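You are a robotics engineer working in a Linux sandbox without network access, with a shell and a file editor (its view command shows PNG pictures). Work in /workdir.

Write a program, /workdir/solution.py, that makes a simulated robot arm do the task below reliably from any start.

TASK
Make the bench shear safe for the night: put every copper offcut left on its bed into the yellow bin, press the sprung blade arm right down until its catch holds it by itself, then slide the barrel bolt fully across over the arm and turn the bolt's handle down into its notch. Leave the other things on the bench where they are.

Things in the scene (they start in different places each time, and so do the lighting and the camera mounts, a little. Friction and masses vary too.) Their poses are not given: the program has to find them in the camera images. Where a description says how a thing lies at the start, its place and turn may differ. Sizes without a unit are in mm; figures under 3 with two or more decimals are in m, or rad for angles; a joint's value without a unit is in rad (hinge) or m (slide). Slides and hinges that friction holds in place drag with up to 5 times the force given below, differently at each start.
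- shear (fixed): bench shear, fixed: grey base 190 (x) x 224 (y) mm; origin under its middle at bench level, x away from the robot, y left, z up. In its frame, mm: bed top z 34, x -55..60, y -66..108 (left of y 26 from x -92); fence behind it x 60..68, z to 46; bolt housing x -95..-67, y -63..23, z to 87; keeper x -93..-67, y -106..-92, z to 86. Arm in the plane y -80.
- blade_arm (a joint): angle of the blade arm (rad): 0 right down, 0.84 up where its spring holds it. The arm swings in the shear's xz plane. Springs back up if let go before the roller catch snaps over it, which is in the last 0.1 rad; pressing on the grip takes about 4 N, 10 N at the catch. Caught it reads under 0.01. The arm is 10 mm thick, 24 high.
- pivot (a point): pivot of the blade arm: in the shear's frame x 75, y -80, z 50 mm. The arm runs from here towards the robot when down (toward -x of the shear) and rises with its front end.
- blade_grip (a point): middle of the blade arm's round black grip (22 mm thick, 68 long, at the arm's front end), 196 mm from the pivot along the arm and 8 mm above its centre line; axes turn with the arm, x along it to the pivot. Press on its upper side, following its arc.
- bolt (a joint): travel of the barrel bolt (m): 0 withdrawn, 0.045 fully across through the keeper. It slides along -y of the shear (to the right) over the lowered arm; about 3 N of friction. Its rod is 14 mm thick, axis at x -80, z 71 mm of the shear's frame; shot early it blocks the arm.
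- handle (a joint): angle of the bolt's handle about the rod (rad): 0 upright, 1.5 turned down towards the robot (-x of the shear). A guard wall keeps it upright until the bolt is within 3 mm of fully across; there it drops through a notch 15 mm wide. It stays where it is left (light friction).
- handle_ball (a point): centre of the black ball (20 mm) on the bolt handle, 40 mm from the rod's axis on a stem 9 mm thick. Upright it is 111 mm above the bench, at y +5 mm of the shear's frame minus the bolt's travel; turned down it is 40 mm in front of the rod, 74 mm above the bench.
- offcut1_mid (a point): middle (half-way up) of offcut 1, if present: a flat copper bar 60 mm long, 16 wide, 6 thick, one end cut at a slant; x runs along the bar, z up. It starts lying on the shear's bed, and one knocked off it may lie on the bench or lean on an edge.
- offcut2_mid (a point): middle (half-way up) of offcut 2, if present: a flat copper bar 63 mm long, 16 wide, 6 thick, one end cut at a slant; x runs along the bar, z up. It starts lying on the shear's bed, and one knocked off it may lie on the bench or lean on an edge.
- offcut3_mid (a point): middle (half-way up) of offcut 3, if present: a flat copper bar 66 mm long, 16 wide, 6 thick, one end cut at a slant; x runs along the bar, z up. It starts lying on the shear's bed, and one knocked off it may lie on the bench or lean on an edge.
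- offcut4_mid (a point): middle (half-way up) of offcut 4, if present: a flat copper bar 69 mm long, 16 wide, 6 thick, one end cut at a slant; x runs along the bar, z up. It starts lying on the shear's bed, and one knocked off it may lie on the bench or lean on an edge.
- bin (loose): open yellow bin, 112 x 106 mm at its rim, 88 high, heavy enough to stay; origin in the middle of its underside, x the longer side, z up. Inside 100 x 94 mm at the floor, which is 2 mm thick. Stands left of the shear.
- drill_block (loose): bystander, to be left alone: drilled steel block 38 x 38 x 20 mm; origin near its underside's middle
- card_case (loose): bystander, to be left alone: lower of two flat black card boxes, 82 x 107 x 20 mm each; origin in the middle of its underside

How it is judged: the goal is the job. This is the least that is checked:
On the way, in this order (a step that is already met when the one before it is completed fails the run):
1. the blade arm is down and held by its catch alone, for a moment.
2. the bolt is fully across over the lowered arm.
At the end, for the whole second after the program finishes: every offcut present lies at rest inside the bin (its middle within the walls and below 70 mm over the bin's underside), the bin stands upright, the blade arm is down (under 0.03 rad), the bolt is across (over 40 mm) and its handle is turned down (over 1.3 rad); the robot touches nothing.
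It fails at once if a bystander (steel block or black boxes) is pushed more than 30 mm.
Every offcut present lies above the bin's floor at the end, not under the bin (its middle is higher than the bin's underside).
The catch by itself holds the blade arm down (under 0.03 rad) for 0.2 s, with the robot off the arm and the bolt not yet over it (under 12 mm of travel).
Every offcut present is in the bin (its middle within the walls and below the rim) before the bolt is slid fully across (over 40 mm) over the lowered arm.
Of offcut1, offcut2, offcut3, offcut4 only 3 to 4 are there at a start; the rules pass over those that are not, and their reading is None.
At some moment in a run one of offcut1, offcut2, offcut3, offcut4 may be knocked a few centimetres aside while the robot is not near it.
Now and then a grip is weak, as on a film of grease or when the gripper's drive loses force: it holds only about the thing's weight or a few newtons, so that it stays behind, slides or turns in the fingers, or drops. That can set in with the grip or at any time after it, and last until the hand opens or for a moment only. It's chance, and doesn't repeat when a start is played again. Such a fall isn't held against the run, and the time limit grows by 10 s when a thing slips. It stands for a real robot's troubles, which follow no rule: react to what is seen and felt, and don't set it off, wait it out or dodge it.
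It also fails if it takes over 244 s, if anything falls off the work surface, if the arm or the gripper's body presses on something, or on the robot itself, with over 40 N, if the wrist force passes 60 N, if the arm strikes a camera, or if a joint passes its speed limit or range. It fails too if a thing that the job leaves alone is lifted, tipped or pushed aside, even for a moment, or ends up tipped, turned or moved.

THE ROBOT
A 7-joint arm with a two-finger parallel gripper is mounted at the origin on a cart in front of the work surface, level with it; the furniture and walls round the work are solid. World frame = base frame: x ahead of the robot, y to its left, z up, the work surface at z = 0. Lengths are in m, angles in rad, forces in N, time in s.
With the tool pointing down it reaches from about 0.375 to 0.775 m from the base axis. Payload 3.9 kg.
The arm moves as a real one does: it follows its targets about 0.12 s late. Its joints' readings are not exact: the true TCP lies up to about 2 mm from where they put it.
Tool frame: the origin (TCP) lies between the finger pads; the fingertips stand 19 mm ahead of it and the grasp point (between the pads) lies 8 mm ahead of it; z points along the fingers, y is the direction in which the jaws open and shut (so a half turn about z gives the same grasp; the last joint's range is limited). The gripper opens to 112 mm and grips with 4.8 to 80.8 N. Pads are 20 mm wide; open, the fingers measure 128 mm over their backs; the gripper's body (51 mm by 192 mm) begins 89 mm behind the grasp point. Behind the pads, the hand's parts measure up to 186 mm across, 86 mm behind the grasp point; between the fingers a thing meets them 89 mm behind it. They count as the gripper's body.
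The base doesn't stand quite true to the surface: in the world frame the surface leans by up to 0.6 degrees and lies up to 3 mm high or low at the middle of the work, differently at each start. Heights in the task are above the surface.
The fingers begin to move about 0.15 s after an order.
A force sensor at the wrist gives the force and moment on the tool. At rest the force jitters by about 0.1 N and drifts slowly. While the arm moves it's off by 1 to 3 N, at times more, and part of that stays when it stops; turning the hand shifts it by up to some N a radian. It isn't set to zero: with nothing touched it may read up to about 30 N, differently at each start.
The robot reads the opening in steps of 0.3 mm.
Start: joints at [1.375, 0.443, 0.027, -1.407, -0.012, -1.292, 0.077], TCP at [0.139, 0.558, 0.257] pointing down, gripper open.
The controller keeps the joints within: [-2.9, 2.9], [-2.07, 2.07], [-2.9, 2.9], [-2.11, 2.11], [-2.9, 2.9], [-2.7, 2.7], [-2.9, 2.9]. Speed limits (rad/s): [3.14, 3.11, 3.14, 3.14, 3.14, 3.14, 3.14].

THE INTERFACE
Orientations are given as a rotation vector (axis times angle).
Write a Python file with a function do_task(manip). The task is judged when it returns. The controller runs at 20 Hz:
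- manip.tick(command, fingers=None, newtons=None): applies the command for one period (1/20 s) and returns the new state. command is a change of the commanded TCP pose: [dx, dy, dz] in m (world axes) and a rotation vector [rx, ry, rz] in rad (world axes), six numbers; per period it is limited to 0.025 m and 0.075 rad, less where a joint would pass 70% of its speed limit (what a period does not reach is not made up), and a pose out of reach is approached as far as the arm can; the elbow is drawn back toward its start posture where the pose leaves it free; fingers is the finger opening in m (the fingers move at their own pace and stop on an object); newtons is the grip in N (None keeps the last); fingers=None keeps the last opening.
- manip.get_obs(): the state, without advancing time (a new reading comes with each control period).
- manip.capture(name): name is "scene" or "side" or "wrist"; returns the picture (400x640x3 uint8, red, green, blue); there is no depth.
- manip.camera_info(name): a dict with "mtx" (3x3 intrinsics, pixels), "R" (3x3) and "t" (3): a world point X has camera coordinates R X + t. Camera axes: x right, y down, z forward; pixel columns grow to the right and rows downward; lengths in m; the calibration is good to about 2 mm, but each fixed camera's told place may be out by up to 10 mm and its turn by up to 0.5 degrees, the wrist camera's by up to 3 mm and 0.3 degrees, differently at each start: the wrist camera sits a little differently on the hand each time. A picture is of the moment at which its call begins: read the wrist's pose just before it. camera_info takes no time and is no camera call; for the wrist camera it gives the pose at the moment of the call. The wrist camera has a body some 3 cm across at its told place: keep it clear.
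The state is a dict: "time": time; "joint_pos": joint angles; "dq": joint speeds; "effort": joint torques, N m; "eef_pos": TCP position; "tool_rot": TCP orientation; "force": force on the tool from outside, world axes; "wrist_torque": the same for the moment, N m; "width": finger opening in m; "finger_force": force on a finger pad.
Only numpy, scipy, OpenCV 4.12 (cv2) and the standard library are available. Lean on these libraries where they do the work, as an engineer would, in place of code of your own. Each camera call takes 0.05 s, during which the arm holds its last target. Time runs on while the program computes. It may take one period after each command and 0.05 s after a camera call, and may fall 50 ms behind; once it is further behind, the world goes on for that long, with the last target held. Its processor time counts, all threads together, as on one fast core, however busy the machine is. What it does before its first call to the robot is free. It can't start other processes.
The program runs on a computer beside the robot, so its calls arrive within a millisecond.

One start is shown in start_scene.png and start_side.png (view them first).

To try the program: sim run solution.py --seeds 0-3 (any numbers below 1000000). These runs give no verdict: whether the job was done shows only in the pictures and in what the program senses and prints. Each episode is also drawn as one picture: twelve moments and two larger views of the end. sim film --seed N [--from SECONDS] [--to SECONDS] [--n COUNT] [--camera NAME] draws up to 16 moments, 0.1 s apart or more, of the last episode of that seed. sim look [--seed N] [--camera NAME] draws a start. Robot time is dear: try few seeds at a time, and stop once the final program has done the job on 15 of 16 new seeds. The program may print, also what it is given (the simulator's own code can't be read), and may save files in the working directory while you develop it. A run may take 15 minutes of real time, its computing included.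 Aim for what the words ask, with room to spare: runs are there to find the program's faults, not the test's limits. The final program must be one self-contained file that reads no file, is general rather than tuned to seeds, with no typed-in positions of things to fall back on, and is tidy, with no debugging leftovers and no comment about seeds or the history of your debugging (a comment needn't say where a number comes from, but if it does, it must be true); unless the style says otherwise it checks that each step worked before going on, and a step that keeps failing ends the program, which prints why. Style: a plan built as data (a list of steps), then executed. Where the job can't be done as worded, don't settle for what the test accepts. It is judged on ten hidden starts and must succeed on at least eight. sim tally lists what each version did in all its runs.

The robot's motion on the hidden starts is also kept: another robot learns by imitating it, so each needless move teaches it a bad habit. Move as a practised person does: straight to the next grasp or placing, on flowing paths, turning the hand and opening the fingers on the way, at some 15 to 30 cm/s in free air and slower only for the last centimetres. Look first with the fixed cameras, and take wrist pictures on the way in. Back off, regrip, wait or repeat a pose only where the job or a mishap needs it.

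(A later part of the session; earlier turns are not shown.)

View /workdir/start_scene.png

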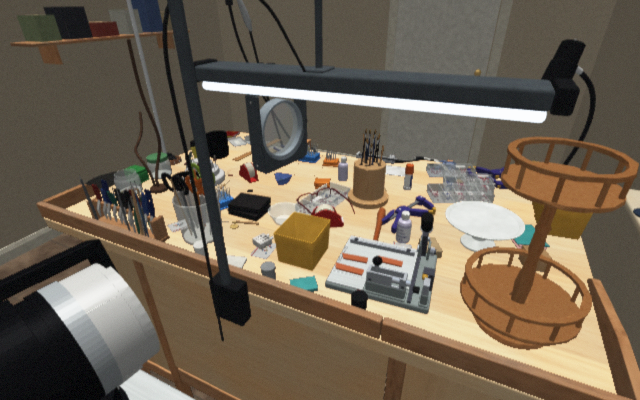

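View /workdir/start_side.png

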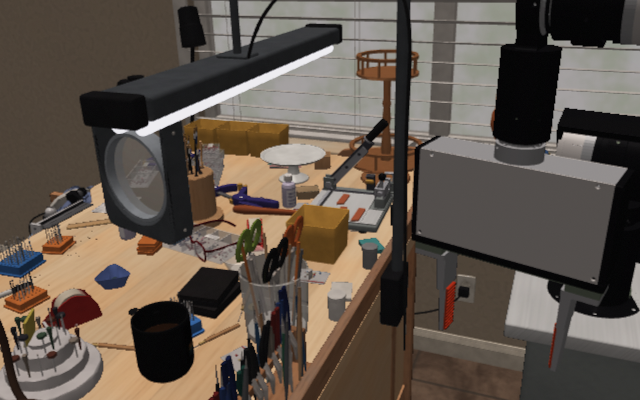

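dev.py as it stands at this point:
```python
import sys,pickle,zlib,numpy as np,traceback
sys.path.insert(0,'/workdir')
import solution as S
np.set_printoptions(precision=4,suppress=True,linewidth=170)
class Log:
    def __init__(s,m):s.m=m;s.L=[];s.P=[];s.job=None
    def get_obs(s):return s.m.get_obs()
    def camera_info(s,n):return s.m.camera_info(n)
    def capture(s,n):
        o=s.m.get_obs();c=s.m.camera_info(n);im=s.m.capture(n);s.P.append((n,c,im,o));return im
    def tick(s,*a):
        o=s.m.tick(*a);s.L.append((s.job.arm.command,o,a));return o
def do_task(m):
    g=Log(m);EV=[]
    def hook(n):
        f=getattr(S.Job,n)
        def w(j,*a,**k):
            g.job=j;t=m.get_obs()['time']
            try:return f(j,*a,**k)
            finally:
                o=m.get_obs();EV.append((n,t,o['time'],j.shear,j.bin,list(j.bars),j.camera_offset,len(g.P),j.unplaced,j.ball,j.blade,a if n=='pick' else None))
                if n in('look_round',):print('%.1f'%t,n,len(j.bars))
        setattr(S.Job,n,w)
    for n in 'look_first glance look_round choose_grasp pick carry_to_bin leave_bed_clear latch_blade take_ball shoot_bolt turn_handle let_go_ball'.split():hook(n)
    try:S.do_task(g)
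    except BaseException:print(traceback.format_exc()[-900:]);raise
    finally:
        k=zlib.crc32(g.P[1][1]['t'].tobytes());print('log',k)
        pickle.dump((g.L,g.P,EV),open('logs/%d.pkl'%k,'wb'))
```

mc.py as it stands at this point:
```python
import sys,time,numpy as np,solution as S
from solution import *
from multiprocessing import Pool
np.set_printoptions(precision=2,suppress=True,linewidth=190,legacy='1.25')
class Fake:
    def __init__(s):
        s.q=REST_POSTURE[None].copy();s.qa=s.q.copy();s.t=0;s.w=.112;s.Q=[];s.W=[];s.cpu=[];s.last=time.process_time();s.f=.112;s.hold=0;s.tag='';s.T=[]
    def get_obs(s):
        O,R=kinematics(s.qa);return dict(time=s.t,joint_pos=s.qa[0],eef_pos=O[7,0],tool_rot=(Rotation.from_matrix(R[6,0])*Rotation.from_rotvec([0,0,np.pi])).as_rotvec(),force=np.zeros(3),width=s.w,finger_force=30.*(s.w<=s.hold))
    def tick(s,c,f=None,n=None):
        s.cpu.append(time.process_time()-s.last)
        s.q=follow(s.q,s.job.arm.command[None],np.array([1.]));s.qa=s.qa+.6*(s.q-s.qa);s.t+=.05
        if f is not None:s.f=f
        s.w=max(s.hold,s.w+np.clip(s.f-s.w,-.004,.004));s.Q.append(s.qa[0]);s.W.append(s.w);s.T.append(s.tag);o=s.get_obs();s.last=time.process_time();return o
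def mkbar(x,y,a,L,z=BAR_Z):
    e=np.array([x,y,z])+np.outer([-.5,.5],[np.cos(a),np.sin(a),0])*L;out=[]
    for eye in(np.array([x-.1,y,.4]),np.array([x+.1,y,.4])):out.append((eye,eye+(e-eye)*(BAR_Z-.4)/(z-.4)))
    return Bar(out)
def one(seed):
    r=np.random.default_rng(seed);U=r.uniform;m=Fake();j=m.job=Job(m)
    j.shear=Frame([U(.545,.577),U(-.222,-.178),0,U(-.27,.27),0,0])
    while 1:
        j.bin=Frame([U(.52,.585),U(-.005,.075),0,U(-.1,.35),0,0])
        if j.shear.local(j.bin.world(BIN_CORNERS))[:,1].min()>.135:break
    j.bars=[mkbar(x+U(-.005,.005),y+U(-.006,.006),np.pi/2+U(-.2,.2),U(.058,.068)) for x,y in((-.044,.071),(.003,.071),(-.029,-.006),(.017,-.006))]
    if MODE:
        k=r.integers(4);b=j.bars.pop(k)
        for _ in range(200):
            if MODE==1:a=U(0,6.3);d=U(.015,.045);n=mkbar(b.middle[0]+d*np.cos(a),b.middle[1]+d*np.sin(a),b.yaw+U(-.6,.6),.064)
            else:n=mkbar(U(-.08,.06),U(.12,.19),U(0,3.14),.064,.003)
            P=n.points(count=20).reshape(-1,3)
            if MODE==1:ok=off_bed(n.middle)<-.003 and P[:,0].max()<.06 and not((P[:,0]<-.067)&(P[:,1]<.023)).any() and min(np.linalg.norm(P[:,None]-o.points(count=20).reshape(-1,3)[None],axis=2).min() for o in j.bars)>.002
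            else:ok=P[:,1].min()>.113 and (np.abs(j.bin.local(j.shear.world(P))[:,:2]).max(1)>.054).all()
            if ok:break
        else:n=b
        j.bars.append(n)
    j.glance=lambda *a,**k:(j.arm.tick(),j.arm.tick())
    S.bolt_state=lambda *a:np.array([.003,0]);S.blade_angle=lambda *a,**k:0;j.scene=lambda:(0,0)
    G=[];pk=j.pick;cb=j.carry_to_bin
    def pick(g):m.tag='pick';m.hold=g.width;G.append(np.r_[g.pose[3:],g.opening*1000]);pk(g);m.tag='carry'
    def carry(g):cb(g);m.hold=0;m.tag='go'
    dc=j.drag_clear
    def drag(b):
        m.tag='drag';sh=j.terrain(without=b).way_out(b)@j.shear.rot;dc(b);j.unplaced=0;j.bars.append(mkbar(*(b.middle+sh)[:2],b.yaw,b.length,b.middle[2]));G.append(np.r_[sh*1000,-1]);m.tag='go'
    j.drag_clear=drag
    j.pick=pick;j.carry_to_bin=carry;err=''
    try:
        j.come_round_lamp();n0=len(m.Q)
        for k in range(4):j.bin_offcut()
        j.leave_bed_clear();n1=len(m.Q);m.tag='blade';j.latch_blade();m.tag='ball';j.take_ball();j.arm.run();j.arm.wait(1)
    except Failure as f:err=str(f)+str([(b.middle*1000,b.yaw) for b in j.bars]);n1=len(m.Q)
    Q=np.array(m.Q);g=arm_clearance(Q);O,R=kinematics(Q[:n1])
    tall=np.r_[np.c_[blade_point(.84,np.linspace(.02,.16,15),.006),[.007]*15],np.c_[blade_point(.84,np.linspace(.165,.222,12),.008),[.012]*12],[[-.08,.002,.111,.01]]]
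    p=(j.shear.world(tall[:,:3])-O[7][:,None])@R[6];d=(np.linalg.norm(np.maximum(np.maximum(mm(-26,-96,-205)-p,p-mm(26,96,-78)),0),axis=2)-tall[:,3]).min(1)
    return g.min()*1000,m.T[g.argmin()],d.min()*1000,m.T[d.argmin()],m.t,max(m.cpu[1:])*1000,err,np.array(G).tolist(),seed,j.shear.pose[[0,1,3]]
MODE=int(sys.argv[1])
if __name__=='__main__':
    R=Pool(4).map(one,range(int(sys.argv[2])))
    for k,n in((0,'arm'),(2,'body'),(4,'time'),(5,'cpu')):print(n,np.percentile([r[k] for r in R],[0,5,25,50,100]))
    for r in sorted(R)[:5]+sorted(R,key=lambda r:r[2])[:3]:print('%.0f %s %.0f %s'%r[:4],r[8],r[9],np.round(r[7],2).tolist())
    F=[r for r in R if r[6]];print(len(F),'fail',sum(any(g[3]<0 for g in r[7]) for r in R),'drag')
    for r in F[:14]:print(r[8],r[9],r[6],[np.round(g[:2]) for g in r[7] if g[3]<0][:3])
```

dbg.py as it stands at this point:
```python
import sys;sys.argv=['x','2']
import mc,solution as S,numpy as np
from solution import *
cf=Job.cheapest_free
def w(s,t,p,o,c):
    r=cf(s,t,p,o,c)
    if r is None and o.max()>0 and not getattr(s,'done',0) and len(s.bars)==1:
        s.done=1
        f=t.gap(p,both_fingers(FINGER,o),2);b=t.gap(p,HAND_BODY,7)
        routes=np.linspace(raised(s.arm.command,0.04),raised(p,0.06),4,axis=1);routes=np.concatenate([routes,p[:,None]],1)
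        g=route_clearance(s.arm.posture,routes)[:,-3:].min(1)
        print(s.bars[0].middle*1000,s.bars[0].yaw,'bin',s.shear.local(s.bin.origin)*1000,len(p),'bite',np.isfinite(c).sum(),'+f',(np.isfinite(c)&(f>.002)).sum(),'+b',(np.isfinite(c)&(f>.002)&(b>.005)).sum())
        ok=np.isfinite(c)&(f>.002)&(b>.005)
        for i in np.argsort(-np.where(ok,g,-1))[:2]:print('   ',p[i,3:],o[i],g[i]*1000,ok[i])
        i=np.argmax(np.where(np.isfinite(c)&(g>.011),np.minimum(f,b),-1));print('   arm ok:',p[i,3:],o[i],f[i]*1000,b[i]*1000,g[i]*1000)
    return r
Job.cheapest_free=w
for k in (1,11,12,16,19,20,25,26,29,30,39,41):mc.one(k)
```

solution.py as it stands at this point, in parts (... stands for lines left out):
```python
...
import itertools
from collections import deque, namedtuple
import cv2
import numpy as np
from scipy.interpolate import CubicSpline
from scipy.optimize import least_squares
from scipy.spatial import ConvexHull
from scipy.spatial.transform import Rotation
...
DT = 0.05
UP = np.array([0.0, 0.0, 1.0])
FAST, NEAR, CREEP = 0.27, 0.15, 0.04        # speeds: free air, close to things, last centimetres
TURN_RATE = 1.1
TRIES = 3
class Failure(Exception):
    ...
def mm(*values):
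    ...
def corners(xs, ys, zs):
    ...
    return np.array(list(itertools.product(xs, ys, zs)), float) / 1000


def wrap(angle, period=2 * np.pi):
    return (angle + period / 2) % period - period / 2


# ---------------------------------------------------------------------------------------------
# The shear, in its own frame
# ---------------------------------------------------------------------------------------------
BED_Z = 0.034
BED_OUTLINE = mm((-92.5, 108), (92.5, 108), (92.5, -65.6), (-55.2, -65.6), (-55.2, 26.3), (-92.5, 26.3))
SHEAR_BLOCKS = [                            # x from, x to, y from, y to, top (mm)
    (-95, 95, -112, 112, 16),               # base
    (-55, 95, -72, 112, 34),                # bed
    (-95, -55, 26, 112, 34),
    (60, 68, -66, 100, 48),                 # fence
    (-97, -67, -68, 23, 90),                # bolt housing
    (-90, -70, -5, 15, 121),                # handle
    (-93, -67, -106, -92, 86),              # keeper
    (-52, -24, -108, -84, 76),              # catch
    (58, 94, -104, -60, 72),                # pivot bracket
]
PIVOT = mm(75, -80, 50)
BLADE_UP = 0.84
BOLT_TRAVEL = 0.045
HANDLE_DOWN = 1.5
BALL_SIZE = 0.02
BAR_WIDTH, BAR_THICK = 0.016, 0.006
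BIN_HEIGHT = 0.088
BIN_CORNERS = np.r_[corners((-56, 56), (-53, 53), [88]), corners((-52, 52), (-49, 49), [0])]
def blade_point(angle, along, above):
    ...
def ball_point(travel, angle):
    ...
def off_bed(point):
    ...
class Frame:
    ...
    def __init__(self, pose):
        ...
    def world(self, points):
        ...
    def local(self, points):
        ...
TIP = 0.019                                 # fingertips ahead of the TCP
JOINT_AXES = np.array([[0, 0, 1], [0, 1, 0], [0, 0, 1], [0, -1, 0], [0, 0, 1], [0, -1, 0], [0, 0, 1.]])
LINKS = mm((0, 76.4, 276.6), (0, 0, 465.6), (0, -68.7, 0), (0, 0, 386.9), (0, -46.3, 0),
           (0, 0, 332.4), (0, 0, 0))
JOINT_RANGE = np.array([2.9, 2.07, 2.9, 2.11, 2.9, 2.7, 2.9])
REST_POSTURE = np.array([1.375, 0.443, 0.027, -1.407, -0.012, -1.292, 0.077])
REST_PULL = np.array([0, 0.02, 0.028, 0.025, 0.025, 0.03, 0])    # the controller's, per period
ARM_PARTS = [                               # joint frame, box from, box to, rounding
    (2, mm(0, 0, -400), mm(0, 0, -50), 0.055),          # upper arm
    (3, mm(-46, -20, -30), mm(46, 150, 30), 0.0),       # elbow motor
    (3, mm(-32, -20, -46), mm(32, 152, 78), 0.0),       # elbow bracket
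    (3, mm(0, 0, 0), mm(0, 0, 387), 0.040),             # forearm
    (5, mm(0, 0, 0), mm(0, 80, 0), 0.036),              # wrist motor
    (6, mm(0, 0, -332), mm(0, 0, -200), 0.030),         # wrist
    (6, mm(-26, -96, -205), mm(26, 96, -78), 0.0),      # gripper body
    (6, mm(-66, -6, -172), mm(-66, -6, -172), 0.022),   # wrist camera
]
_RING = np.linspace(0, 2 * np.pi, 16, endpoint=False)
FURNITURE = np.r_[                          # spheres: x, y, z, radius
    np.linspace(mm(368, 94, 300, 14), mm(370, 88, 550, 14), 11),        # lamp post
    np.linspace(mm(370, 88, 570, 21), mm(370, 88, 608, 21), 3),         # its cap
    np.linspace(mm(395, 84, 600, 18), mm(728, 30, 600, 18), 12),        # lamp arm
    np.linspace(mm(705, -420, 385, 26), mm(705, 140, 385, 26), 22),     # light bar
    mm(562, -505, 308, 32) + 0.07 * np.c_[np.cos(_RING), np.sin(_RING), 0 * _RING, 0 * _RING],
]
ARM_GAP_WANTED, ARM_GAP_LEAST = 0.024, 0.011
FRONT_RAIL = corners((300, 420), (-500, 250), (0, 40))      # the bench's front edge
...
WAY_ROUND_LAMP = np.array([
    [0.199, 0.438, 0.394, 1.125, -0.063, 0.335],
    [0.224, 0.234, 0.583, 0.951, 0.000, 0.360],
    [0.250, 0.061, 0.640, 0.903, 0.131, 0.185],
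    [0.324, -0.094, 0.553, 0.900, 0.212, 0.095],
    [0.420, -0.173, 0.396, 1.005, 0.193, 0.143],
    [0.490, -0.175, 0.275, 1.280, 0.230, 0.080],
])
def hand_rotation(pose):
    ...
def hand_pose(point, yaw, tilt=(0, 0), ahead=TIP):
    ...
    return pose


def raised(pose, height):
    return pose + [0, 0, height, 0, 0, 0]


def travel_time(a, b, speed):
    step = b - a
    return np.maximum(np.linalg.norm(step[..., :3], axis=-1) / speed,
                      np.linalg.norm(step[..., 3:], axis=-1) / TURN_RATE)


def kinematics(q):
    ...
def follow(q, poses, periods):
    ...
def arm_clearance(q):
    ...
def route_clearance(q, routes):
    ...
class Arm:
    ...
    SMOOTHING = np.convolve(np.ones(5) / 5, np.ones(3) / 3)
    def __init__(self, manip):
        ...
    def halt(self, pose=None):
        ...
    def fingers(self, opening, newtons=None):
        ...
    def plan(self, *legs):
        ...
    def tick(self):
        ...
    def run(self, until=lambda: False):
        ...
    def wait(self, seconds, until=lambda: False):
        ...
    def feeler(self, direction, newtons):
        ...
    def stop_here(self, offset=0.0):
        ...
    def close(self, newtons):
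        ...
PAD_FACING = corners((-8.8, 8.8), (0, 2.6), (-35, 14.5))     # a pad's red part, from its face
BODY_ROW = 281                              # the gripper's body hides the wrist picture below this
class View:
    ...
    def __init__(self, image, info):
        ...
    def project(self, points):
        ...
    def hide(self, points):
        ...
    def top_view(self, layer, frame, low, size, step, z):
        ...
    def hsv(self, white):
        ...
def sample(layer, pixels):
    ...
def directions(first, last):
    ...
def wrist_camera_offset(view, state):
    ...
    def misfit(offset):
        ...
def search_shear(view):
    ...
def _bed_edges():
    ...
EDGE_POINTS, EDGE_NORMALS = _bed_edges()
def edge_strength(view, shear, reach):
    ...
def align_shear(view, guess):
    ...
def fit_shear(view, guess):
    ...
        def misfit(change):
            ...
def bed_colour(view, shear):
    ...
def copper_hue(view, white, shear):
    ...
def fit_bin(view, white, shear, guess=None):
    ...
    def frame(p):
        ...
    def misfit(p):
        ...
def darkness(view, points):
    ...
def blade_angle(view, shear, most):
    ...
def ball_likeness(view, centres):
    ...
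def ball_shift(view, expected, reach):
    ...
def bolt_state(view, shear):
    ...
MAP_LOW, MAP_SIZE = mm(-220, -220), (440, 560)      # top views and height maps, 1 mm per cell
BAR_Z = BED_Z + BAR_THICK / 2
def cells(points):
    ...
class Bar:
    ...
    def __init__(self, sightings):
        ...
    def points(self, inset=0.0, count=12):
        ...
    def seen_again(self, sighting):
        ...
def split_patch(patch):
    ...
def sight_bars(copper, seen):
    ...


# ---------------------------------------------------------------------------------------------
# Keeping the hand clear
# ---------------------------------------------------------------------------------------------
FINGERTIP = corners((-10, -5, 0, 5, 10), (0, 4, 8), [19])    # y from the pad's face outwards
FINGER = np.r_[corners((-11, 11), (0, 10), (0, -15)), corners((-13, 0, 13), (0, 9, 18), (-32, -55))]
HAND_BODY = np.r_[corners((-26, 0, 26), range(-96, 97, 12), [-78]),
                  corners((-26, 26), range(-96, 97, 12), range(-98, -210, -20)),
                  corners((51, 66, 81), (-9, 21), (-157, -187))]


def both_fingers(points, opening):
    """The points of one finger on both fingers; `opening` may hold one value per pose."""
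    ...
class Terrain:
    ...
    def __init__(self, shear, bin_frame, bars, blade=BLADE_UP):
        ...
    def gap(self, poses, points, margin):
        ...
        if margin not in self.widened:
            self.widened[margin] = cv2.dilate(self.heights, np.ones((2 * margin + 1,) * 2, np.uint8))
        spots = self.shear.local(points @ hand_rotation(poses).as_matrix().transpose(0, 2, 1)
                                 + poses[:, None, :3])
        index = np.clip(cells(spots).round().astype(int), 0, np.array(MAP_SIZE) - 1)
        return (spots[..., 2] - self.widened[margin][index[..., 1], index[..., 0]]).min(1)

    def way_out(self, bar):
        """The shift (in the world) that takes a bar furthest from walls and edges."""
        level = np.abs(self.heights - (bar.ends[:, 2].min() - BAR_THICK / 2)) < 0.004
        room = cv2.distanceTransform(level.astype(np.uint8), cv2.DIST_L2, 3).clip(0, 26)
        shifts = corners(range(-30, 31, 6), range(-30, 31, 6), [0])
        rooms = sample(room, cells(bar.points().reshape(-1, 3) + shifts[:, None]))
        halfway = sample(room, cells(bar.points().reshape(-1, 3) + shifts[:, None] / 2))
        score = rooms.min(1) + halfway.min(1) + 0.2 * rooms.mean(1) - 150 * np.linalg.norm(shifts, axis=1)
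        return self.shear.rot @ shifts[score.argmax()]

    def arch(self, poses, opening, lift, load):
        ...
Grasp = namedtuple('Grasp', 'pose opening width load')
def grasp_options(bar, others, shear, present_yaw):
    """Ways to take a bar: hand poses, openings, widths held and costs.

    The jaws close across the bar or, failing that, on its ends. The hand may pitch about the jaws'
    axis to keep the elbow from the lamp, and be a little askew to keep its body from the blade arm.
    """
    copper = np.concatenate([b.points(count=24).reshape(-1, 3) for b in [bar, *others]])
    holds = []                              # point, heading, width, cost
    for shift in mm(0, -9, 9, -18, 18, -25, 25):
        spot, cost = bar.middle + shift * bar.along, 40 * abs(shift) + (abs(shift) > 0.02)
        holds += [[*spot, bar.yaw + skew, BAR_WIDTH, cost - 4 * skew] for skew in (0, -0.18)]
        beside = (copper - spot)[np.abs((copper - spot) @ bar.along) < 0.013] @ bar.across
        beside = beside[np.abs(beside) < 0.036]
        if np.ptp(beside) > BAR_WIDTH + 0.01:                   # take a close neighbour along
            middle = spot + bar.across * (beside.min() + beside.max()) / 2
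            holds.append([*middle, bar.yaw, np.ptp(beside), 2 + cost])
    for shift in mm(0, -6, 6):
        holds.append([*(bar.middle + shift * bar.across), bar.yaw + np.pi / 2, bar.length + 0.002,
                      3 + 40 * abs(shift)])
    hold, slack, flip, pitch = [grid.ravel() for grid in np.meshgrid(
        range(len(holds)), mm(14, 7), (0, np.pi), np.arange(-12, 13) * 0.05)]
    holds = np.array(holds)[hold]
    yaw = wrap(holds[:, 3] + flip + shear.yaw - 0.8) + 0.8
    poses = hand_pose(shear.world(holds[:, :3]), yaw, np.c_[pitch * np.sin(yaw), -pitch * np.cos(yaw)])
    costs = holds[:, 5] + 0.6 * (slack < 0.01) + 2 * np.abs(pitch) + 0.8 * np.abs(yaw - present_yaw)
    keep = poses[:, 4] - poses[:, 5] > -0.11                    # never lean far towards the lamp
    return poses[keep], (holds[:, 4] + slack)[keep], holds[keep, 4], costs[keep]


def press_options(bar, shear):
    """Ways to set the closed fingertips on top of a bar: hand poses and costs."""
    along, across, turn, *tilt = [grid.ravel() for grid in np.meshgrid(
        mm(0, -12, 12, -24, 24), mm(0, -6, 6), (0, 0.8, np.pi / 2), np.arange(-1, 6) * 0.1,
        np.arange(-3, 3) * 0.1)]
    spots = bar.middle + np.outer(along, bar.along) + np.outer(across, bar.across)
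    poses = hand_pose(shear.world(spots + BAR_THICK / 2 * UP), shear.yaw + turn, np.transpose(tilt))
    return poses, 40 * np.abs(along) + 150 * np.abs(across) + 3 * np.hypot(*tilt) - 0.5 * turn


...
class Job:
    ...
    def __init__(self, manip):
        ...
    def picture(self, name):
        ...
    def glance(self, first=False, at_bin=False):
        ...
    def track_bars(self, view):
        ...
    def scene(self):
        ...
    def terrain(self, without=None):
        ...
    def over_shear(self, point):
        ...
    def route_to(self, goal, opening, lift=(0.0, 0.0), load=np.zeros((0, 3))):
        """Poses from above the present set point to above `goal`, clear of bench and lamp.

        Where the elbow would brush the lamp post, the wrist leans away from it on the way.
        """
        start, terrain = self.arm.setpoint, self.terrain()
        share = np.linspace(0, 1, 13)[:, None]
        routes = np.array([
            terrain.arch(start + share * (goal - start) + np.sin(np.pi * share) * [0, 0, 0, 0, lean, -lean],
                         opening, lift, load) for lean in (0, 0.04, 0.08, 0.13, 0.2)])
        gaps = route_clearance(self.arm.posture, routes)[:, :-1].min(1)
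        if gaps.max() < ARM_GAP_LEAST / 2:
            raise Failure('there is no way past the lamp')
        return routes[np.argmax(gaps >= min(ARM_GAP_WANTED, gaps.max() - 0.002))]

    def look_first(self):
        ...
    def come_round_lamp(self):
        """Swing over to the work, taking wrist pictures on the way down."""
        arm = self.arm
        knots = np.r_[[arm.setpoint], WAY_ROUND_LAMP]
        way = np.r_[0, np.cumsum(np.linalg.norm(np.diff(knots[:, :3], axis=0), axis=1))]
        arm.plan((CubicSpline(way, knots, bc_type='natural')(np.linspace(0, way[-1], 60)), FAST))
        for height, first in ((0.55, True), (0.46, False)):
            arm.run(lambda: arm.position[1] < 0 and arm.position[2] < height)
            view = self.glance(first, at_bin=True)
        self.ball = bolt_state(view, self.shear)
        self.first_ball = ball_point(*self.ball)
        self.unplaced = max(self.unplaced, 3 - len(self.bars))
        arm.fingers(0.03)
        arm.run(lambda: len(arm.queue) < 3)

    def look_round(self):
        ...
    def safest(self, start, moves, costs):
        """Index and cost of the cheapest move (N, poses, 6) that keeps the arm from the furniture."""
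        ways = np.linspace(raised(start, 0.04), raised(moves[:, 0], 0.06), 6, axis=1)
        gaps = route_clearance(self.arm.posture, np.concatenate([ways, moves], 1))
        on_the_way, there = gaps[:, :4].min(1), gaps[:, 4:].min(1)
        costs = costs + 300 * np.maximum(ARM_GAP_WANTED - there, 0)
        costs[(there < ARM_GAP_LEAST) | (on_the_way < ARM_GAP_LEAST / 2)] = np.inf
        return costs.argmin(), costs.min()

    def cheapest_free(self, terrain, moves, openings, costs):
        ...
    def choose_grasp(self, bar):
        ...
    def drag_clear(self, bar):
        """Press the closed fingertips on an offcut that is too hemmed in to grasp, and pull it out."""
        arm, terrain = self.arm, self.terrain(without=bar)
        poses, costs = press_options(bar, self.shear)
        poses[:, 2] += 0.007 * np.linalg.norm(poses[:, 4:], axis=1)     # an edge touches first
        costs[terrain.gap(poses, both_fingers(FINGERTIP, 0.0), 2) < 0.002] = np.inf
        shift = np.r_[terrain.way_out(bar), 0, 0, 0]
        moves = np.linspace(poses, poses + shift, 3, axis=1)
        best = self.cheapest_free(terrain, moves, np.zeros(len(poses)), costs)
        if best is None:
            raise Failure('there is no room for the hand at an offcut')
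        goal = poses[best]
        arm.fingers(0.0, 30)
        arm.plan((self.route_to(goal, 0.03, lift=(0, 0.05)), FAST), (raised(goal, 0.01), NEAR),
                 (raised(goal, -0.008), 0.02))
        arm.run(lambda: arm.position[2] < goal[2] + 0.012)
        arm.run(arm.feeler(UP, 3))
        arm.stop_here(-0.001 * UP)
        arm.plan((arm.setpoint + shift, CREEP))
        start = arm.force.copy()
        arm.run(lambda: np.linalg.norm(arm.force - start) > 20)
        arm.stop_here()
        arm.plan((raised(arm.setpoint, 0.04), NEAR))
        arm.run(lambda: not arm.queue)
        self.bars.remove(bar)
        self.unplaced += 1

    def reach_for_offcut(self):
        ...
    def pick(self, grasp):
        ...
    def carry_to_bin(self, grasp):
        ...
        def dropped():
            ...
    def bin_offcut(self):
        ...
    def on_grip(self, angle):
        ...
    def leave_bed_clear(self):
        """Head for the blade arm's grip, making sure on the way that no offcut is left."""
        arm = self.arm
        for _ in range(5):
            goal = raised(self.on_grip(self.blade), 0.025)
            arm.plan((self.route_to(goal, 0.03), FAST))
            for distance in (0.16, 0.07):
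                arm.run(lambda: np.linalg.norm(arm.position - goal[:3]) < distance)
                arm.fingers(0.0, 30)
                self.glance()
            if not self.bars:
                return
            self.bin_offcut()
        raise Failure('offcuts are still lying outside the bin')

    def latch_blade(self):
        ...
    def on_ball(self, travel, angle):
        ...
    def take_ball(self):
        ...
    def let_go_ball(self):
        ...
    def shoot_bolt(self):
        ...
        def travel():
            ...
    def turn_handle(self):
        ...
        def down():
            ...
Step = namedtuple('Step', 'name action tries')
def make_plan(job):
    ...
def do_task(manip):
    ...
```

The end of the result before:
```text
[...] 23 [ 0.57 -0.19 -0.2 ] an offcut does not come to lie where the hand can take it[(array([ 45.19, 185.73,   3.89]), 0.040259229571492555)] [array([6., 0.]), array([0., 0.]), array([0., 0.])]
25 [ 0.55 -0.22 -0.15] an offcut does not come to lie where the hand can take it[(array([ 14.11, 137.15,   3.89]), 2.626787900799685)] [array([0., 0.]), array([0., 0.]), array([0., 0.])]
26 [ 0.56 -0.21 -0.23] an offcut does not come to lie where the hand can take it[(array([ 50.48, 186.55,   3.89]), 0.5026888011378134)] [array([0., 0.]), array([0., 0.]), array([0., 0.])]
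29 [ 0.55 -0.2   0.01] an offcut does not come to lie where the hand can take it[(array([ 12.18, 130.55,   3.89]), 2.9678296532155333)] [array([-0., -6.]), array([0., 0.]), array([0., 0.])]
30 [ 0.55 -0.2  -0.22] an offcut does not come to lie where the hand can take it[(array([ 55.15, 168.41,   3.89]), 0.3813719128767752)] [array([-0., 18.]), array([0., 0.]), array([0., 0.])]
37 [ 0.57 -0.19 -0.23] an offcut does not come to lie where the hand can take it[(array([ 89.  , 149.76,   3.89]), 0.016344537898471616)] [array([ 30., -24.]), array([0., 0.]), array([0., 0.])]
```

```bash
cd /workdir && cat > e3.py <<'EOF'
exec(open('ed.py').read())
between("    def way_out(", "    def arch(", "")
between("def press_options(", "# ---------------------------------------------------------------------------------------------\n# The job", '''def drag_options(bar, shear):
    """Ways to pull a bar towards the open middle of the bed: moves (N, 3 poses, 6) and costs.

    The closed fingertips ride on top of the bar; the hand leans further as it nears the lamp.
    """
    along, across, turn, *tilt = [grid.ravel() for grid in np.meshgrid(
        mm(0, -12, 12, -24, 24), mm(0, -6, 6), (0, 0.8, 1.4, 1.7), np.arange(-1, 8) * 0.06,
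        np.arange(-2, 2) * 0.12)]
    spots = bar.middle + np.outer(along, bar.along) + np.outer(across, bar.across)
    pull = (mm(0, 45, 0) - bar.middle) * [1, 0.6, 0]
    pull *= 0.025 / np.linalg.norm(pull)
    moves = []
    for share in (0, 0.5, 1):
        tilts = np.transpose(tilt) + [2.5 * share * pull[1], 0]
        over = BAR_THICK / 2 + 0.008 * np.linalg.norm(tilts, axis=1)    # an edge touches first
        moves.append(hand_pose(shear.world(spots + share * pull + np.outer(over, UP)),
                               shear.yaw + turn, tilts))
    return np.stack(moves, 1), 40 * np.abs(along) + 150 * np.abs(across) + 3 * np.hypot(*tilt) - turn


''')
between("        poses, costs = press_options(","        arm.fingers(0.0, 30)\n        arm.plan((self.route_to(goal, 0.03, lift",'''        moves, costs = drag_options(bar, self.shear)
        costs[terrain.gap(moves[:, 0], both_fingers(FINGERTIP, 0.0), 2) < 0.002] = np.inf
        best = self.cheapest_free(terrain, moves, np.zeros(len(moves)), costs)
        if best is None or off_bed(bar.middle) > 0.015:
            raise Failure('there is no room for the hand at an offcut')
        goal = moves[best, 0]
''')
rep("        arm.plan((arm.setpoint + shift, CREEP))\n","        arm.plan((arm.setpoint + moves[best] - goal, CREEP))\n")
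rep("corners((-26, 0, 26), range(-96, 97, 12), [-78])","corners(range(-26, 27, 13), range(-96, 97, 12), [-78])")
save()
s=open('mc.py').read()
s=s.replace("sh=j.terrain(without=b).way_out(b)@j.shear.rot","sh=(mm(0,45,0)-b.middle)*[1,.6,0];sh*=.025/np.linalg.norm(sh)")
open('mc.py','w').write(s)
s=open('dbg.py').read()
s=s.replace("'2'","'0'").replace("    r=cf(s,t,p,o,c)\n","    r=cf(s,t,p,o,c);p=p[:,0]\n").replace("(1,11,12,16,19,20,25,26,29,30,39,41)","(124,)").replace("g[i]*1000,ok[i])","g[i]*1000,ok[i],route_clearance(s.arm.posture,np.r_[np.linspace(raised(s.arm.command,.04),raised(p[i],.06),6),[p[i]]][None])*1000)")
open('dbg.py','w').write(s)
EOF
python3 e3.py; export OMP_NUM_THREADS=1 OPENBLAS_NUM_THREADS=1; python3 dbg.py; for m in 1; do python3 mc.py $m 160 | cut -c1-260; done
```

```text
[ 12.52 -11.28  37.  ] 1.7489374175956465 bin [ 57.41 227.75   0.  ] 1092 bite 1092 +f 838 +b 296
    [1.82 0.19 0.05] 0.023 21.728799139246377 True [[43.21 20.86  2.63 12.99 29.58 21.81 22.27]]
    [1.82 0.19 0.05] 0.03 21.728799139246377 True [[43.21 20.86  2.63 12.99 29.58 21.81 22.27]]
   arm ok: [1.82 0.15 0.04] 0.03 19.337212348311212 13.047874110083985 20.501163602021027
arm [ 5.9  16.3  19.13 20.72 25.59]
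body [-2.89 -0.97  6.86 10.21 13.12]
time [16.8  25.65 26.25 26.8  35.5 ]
cpu [31.86 33.8  43.51 47.88 66.9 ]
6 carry 13 carry 100 [ 0.57 -0.2  -0.11] [[1.53, 0.35, -0.01, 30.0], [1.51, 0.35, -0.02, 30.0], [1.48, 0.1, -0.01, 30.0], [1.34, 0.1, -0.02, 30.0]]
12 go 10 carry 9 [ 0.57 -0.21  0.06] [[1.44, 0.25, -0.03, 30.0], [1.43, 0.25, -0.04, 30.0], [1.55, 0.1, -0.0, 30.0], [1.87, 0.0, 0.0, 30.0]]
13 drag 1 drag 82 [ 0.58 -0.18 -0.15] [[1.42, 0.35, -0.05, 30.0], [1.38, 0.34, -0.07, 30.0], [1.52, 0.15, -0.01, 23.0], [-5.43, 24.4, -0.0, -1.0], [1.41, 0.1, -0.02, 30.0]]
13 go 11 carry 153 [ 0.57 -0.2  -0.21] [[1.53, 0.35, -0.01, 30.0], [1.19, 0.28, -0.11, 30.0], [1.34, 0.15, -0.03, 30.0], [1.54, 0.0, 0.0, 23.0]]
15 pick 10 carry 104 [ 0.57 -0.19 -0.15] [[1.34, 0.54, -0.13, 23.0], [1.48, 0.3, -0.03, 30.0], [1.36, 0.1, -0.02, 23.0], [1.44, 0.1, -0.01, 30.0]]
22 go -3 drag 21 [ 0.57 -0.2   0.11] [[1.87, -0.14, -0.04, 30.0], [1.7, 0.35, 0.05, 30.0], [1.57, 0.1, 0.0, 30.0], [-20.33, 14.55, -0.0, -1.0], [1.45, 0.15, -0.02, 30.0]]
22 go -3 drag 14 [ 0.57 -0.21  0.11] [[1.67, 0.25, 0.02, 30.0], [1.56, 0.25, -0.0, 30.0], [1.57, 0.1, 0.0, 30.0], [-14.98, 20.02, -0.0, -1.0], [1.3, 0.1, -0.03, 30.0]]
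23 pick -2 drag 110 [ 0.57 -0.2   0.11] [[1.52, 0.25, -0.01, 30.0], [1.51, 0.3, -0.02, 30.0], [1.66, 0.1, 0.01, 30.0], [-13.91, 20.77, -0.0, -1.0], [1.79, 0.05, 0.01, 30.0]]
3 fail 32 drag
56 [ 0.57 -0.22  0.26] there is no room for the hand at an offcut[(array([ 33.43, -40.91,  37.  ]), 1.386603412410621)] []
145 [ 0.56 -0.21  0.2 ] there is no room for the hand at an offcut[(array([ 46.32, -44.63,  37.  ]), 1.5315231327812524)] []
157 [ 0.55 -0.18 -0.06] there is no room for the hand at an offcut[(array([-38.7 , -54.27,  36.56]), 1.4980997841214494)] []
```

```bash
cd /workdir && cat > e4.py <<'EOF'
exec(open('ed.py').read())
rep('''        ways = np.linspace(raised(start, 0.04), raised(moves[:, 0], 0.06), 6, axis=1)
''','''        ways = way(raised(start, 0.04), raised(moves[:, 0], 0.06), 6, lean=0.1)
''')
rep('''        share = np.linspace(0, 1, 13)[:, None]
        routes = np.array([
            terrain.arch(start + share * (goal - start) + np.sin(np.pi * share) * [0, 0, 0, 0, lean, -lean],
                         opening, lift, load) for lean in (0, 0.04, 0.08, 0.13, 0.2)])
''','''        routes = np.array([terrain.arch(way(start, goal, 13, lean), opening, lift, load)
                           for lean in (0, 0.04, 0.08, 0.13, 0.2)])
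''')
rep('''def travel_time(''','''def way(start, goal, count, lean):
    """Poses along a straight line, the wrist leaning away from the lamp in the middle of it."""
    bulge = np.outer(np.sin(np.linspace(0, np.pi, count)), [0, 0, 0, 0, lean, -lean])
    return np.linspace(start, goal, count, axis=-2) + bulge


def travel_time(''')
rep('''        way = np.r_[0, np.cumsum(np.linalg.norm(np.diff(knots[:, :3], axis=0), axis=1))]
        arm.plan((CubicSpline(way, knots, bc_type='natural')(np.linspace(0, way[-1], 60)), FAST))''','''        gone = np.r_[0, np.cumsum(np.linalg.norm(np.diff(knots[:, :3], axis=0), axis=1))]
        arm.plan((CubicSpline(gone, knots, bc_type='natural')(np.linspace(0, gone[-1], 60)), FAST))''')
rep("        ways = way(","        routes = way(");rep("[ways, moves]","[routes, moves]")
save()
s=open('mc.py').read()
s=s.replace("    return g.min()","    if __name__!='__main__':print([(i,m.T[i],round(d[i]*1000),(j.shear.local(O[7][i])*1000).round()) for i in range(d.argmin()-12,d.argmin()+13,4)],Rotation.from_matrix(R[6][d.argmin()]).apply(np.eye(3))@j.shear.rot)\n    return g.min()")
open('mc.py','w').write(s)
EOF
python3 e4.py; export OMP_NUM_THREADS=1 OPENBLAS_NUM_THREADS=1; python3 -c "
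import sys;sys.argv=['x','1']
import mc
for k in (21,14,110):mc.one(k)"
```

```text
[(369, 'drag', 10, array([ 40., -21.,  51.])), (373, 'drag', 5, array([ 36., -18.,  51.])), (377, 'drag', -1, array([ 29., -14.,  51.])), (381, 'drag', -3, array([ 23., -10.,  51.])), (385, 'drag', -3, array([21., -8., 51.])), (389, 'drag', 4, array([21., -8., 58.])), (393, 'go', 23, array([21., -8., 81.]))] [[-0.16 -0.97 -0.16]
 [-0.98  0.18 -0.11]
 [ 0.14  0.14 -0.98]]
[(376, 'drag', 7, array([ 37., -26.,  51.])), (380, 'drag', 2, array([ 32., -19.,  51.])), (384, 'drag', -2, array([ 27., -14.,  51.])), (388, 'drag', -3, array([ 26., -12.,  51.])), (392, 'drag', 4, array([ 26., -12.,  58.])), (396, 'go', 26, array([ 26., -12.,  81.])), (400, 'go', 27, array([ 25., -16.,  99.]))] [[-0.16 -0.98 -0.12]
 [-0.98  0.18 -0.11]
 [ 0.13  0.1  -0.99]]
[(336, 'pick', 10, array([ 26., -15.,  71.])), (340, 'pick', 9, array([ 26., -15.,  58.])), (344, 'pick', 9, array([ 26., -15.,  54.])), (348, 'carry', 9, array([ 26., -15.,  54.])), (352, 'carry', 9, array([ 26., -15.,  61.])), (356, 'carry', 12, array([ 25., -12.,  86.])), (360, 'carry', 35, array([ 22.,  18., 107.]))] [[ 0.1  -0.99 -0.05]
 [-0.99 -0.1   0.  ]
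 [-0.01  0.05 -1.  ]]
```

```bash
cd /workdir && export OMP_NUM_THREADS=1 OPENBLAS_NUM_THREADS=1; python3 mc.py 0 320 | cut -c1-200; for m in 1 2; do python3 mc.py $m 160 | cut -c1-200| head -18; done
```

```text
arm [12.44 17.75 20.56 21.81 24.95]
body [ 5.62  6.05  9.71 11.43 13.26]
time [25.2  25.65 26.15 26.55 28.05]
cpu [ 29.26  30.18  33.3   38.54 110.91]
12 go 12 carry 179 [ 0.57 -0.18  0.25] [[1.78, 0.29, 0.06, 30.0], [1.68, 0.35, 0.04, 30.0], [1.62, 0.15, 0.01, 30.0], [1.91, 0.09, 0.03, 30.0]]
13 go 11 carry 206 [ 0.57 -0.2   0.27] [[1.89, 0.24, 0.08, 30.0], [1.82, 0.29, 0.07, 30.0], [1.97, 0.09, 0.04, 30.0], [1.87, 0.05, 0.01, 30.0]]
13 go 9 carry 183 [ 0.58 -0.18  0.1 ] [[1.61, 0.3, 0.01, 30.0], [1.67, 0.35, 0.03, 30.0], [1.62, 0.15, 0.01, 30.0], [1.78, 0.1, 0.02, 30.0]]
14 go 13 carry 197 [ 0.57 -0.19  0.16] [[1.54, 0.3, -0.01, 30.0], [1.55, 0.3, -0.01, 30.0], [1.85, 0.1, 0.03, 30.0], [1.76, 0.1, 0.02, 30.0]]
14 pick 9 carry 174 [ 0.57 -0.19  0.23] [[1.97, -0.18, -0.08, 30.0], [1.74, 0.34, 0.06, 30.0], [1.85, 0.1, 0.03, 23.0], [1.93, 0.09, 0.04, 30.0]]
21  6 carry 123 [ 0.57 -0.22 -0.15] [[1.55, 0.2, -0.0, 30.0], [1.55, 0.2, -0.0, 30.0], [1.59, 0.05, 0.0, 30.0], [1.31, 0.1, -0.03, 30.0]]
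19 pick 6 carry 220 [ 0.57 -0.21  0.21] [[1.92, 0.19, 0.07, 30.0], [1.92, 0.19, 0.07, 30.0], [1.93, 0.05, 0.02, 30.0], [1.79, 0.05, 0.01, 30.0]]
22 go 6 carry 267 [ 0.56 -0.2   0.17] [[1.66, 0.25, 0.02, 30.0], [1.78, 0.2, 0.04, 30.0], [1.83, 0.05, 0.01, 23.0], [1.73, 0.1, 0.02, 30.0]]
0 fail 0 drag
arm [ 2.84 13.98 20.32 21.57 25.52]
body [-2.9   0.85  7.76 10.45 13.22]
time [16.   25.65 26.24 26.75 35.55]
cpu [ 30.89  32.67  38.48  46.9  114.04]
3 carry 11 carry 82 [ 0.58 -0.18 -0.15] [[1.42, 0.35, -0.05, 30.0], [1.38, 0.34, -0.07, 30.0], [1.52, 0.15, -0.01, 23.0], [1.23, 0.09, -0.03, 30.0]]
6 carry 13 carry 100 [ 0.57 -0.2  -0.11] [[1.53, 0.35, -0.01, 30.0], [1.51, 0.35, -0.02, 30.0], [1.48, 0.15, -0.01, 30.0], [1.34, 0.1, -0.02, 30.0]]
10 go 11 carry 153 [ 0.57 -0.2  -0.21] [[1.53, 0.35, -0.01, 30.0], [1.19, 0.28, -0.11, 30.0], [1.52, 0.1, -0.01, 30.0], [1.54, 0.0, 0.0, 23.0]]
11 pick 13 carry 124 [ 0.57 -0.19  0.25] [[1.8, 0.24, 0.06, 30.0], [1.84, 0.34, 0.09, 30.0], [1.94, 0.14, 0.05, 30.0], [1.89, 0.09, 0.03, 30.0]]
12 go 10 carry 9 [ 0.57 -0.21  0.06] [[1.44, 0.25, -0.03, 30.0], [1.43, 0.25, -0.04, 30.0], [1.55, 0.1, -0.0, 30.0], [1.87, 0.0, 0.0, 30.0]]
25 carry -3 drag 21 [ 0.57 -0.2   0.11] [[1.87, -0.14, -0.04, 30.0], [1.7, 0.35, 0.05, 30.0], [1.57, 0.15, 0.0, 30.0], [-20.33, 14.55, -0.0, -1.0], [1.45, 0.15, -0.02, 30.0]]
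23 drag -3 drag 14 [ 0.57 -0.21  0.11] [[1.67, 0.25, 0.02, 30.0], [1.74, 0.2, 0.03, 30.0], [1.57, 0.1, 0.0, 30.0], [-14.98, 20.02, -0.0, -1.0], [1.3, 0.1, -0.03, 30.0]]
22 go -2 drag 43 [ 0.57 -0.22 -0.26] [[1.28, 0.29, -0.09, 30.0], [1.22, 0.24, -0.09, 30.0], [1.24, 0.05, -0.02, 30.0], [-22.12, 11.64, -0.0, -1.0], [1.37, 0.1, -0.02, 30.0]]
3 fail 27 drag
122 [ 0.57 -0.21 -0.07] there is no way past the lamp[(array([ 32.45, -24.62,  37.  ]), 2.018544121054868)] []
145 [ 0.56 -0.21  0.2 ] there is no room for the hand at an offcut[(array([ 46.32, -44.63,  37.  ]), 1.5315231327812524)] []
157 [ 0.55 -0.18 -0.06] there is no room for the hand at an offcut[(array([-38.7 , -54.27,  36.56]), 1.4980997841214494)] []
arm [ 5.17 13.07 20.32 21.87 26.68]
body [ 5.6   6.21 10.29 11.62 13.36]
time [15.6  16.65 19.84 26.6  30.35]
cpu [32.42 34.56 42.32 46.44 80.53]
5 pick 12 carry 85 [ 0.55 -0.2  -0.02] [[1.7, 0.45, 0.06, 79.97], [1.42, 0.25, -0.04, 30.0], [1.38, 0.25, -0.05, 30.0], [1.47, 0.05, -0.0, 30.0]]
6 pick 8 carry 80 [ 0.57 -0.22 -0.25] [[1.37, 0.49, -0.1, 30.0], [1.36, 0.2, -0.04, 30.0], [1.34, 0.05, -0.01, 30.0], [1.17, 0.09, -0.04, 30.0]]
6 go 13 carry 49 [ 0.56 -0.2  -0.06] [[1.46, 0.3, -0.03, 30.0], [1.91, 0.38, 0.13, 30.0], [1.32, 0.15, -0.04, 30.0], [1.47, 0.1, -0.01, 30.0]]
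7 pick 11 carry 143 [ 0.56 -0.18  0.  ] [[1.51, 0.5, -0.03, 30.0], [1.55, 0.3, -0.01, 30.0], [1.63, 0.15, 0.01, 30.0], [1.6, 0.15, 0.0, 30.0]]
8 go 12 carry 17 [ 0.57 -0.21  0.03] [[1.7, 0.2, 0.03, 30.0], [1.63, 0.05, 0.0, 30.0], [1.47, 0.1, -0.01, 30.0], [1.57, 0.3, 0.0, 79.97]]
18 pick 6 carry 57 [ 0.57 -0.2   0.18] [[0.25, 0.01, -0.05, 30.0], [1.67, 0.15, 0.02, 30.0], [1.93, 0.19, 0.07, 30.0], [1.58, 0.1, 0.0, 30.0]]
22 go 6 carry 27 [ 0.57 -0.21 -0.2 ] [[1.5, 0.5, -0.03, 30.0], [1.28, 0.29, -0.09, 30.0], [1.51, 0.2, -0.01, 30.0], [1.47, 0.05, -0.01, 30.0]]
22 go 6 carry 44 [ 0.55 -0.21 -0.05] [[1.59, 0.2, 0.0, 30.0], [1.7, 0.2, 0.02, 30.0], [1.39, 0.1, -0.02, 30.0]]
62 fail 0 drag
1 [ 0.56 -0.18 -0.19] there is no room for the hand at an offcut[(array([ -4.23, 139.38,   3.19]), 0.5044355773978149)] []
11 [ 0.55 -0.2   0.05] there is no room for the hand at an offcut[(array([ 46.2 , 135.2 ,   3.19]), 0.10385165583360943)] []
12 [ 0.55 -0.18 -0.17] there is no room for the hand at an offcut[(array([ 29.04, 134.09,   3.19]), 0.4218540945306599)] []
15 [ 0.57 -0.19 -0.08] there is no room for the hand at an offcut[(array([ 55.42, 173.5 ,   3.19]), 2.459744632937147)] []
16 [ 0.56 -0.2  -0.22] there is no room for the hand at an offcut[(array([ 27.72, 148.95,   3.19]), 2.133060269662005)] []
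```

```bash
cd /workdir && cat > e5.py <<'EOF'
exec(open('ed.py').read())
rep('''    keep = poses[:, 4] - poses[:, 5] > -0.11                    # never lean far towards the lamp
''','''    towards_lamp = poses[:, 5] - poses[:, 4]
    costs += 30 * np.maximum(towards_lamp, 0)
    keep = towards_lamp < 0.11
''')
save()
EOF
python3 e5.py
cat > dev3.py <<'EOF'
import sys
sys.path.insert(0,'/workdir')
import dev,numpy as np
S=dev.S
exec(open('/workdir/scen.py').read())
orig=S.Job.carry_to_bin;n=[0];dc=S.Job.drag_clear
def drag(self,bar):
    print('%.1f drag'%self.arm.state['time'],bar.middle*1000,bar.yaw);dc(self,bar)
S.Job.drag_clear=drag
def carry(self,g):
    arm=self.arm;k=n[0];n[0]+=1
    sc=SCEN.get(k)
    if sc and sc[0]=='put':
        old=S.Bar([(np.array([0,0,.4]),self.shear.local(S.hand_rotation(g.pose).apply(g.load)+g.pose[:3]))])
        d=self.shear.rot@((S.mm(*sc[1:3],0)-old.middle)*[1,1,0]);p=arm.setpoint
        q=p+np.r_[d,sc[4],0,0]
        if len(sc)>5:q[4:]=sc[5];q[:3]+=S.hand_rotation(p).apply([0,0,.019])-S.hand_rotation(q).apply([0,0,.019])
        arm.plan((S.raised(p,.03),.1),(S.raised(q,.03),.1),(S.raised(q,sc[3]/1000),.05));arm.run();arm.wait(.2);arm.fingers(.021);arm.wait(.5)
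        arm.plan((S.raised(q,.08),.1));arm.run()
        goal=S.hand_pose(self.bin.world(S.mm(0,0,100)),1.4,(.3,-.25));arm.plan((self.route_to(goal,.03),.2));arm.run()
        self.bars.append(old);print('%.1f put'%arm.state['time'],sc);return
    if sc and sc[0]=='drop':
        tk=arm.tick;st=[0]
        def tick():
            if st[0]==0 and self.shear.local(arm.position)[1]>sc[1]/1000:st[0]=1;print('%.1f drop'%arm.state['time'],self.shear.local(arm.position)*1000)
            if 0<st[0]<6:arm.opening=.022;st[0]+=1
            elif st[0]==6:arm.opening=0.;st[0]+=1
            tk()
        arm.tick=tick
        try:return orig(self,g)
        finally:arm.tick=tk
    return orig(self,g)
S.Job.carry_to_bin=carry
do_task=dev.do_task
EOF
cat > scen.py <<'EOF'
SCEN={0:('put',49,65,17,0)}
EOF
sim run dev3.py --seeds 13 2>&1 | grep -v drawn
cat > scen.py <<'EOF'
SCEN={0:('drop',85),3:('drop',20)}
EOF
sim run dev3.py --seeds 12 2>&1 | grep -v drawn
```

```text
seed 13: stopped at 8.27 s: the arm or the gripper's body pressed on something with over 40 N (arm wrist1 on tube_lamp_c1) (8.27 s)
  peaks (forces smoothed over 0.04 s; joint_speed as a share of its limit): {'wrist_N': 10.31, 'joint_speed': 0.32}
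  printed:
    ^^^^^^^^^^^^^
      File "/workdir/dev.py", line 12, in tick
        o=s.m.tick(*a);s.L.append((s.job.arm.command,o,a));return o
    Over: ended
    
    During handling of the above exception, another exception occurred:
    
    Traceback (most recent call last):
      File "/workdir/dev.py", line 25, in do_task
        try:S.do_task(g)
            ~~~~~~~~~^^^
      File "/workdir/solution.py", line 1198, in do_task
        step.action()
        ~~~~~~~~~~~^^
      File "/workdir/solution.py", line 1039, in bin_offcut
        self.carry_to_bin(grasp)
        ~~~~~~~~~~~~~~~~~^^^^^^^
      File "/workdir/dev.py", line 21, in w
        o=m.get_obs();EV.append((n,t,o['time'],j.shear,j.bin,list(j.bars),j.camera_offset,len(g.P),j.unplaced,j.ball,j.blade,a if n=='pick' else None))
    Over: closed
    
    log 2702859139
1 run
seed 12: ran (45.75 s)
  peaks (forces smoothed over 0.04 s; joint_speed as a share of its limit): {'wrist_N': 13.3, 'joint_speed': 0.32}
  printed:
    7.3 drop [-47.8626  87.4093 100.8717]
    bin offcut 1 (if there is one): the offcut slipped out of the fingers
    8.2 look_round 4
    14.9 look_round 3
    bin offcut 2 (if there is one): the offcut slipped out of the fingers
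    An offcut that was lost from sight shows nowhere outside the bin.
    19.4 look_round 2
    22.3 look_round 2
    bin offcut 2 (if there is one): an offcut does not come to lie where the hand can take it
    24.9 look_round 2
    27.4 look_round 2
    29.6 look_round 2
    bin offcut 2 (if there is one): an offcut does not come to lie where the hand can take it
    31.8 look_round 2
    34.0 look_round 2
    36.7 look_round 2
    bin offcut 2 (if there is one): an offcut does not come to lie where the hand can take it
    39.1 look_round 2
    41.3 look_round 2
    bin offcut 2 (if there is one): an offcut does not come to lie where the hand can take it
    Stopped: could not bin offcut 2 (if there is one).
    log 3906336030
1 run
```

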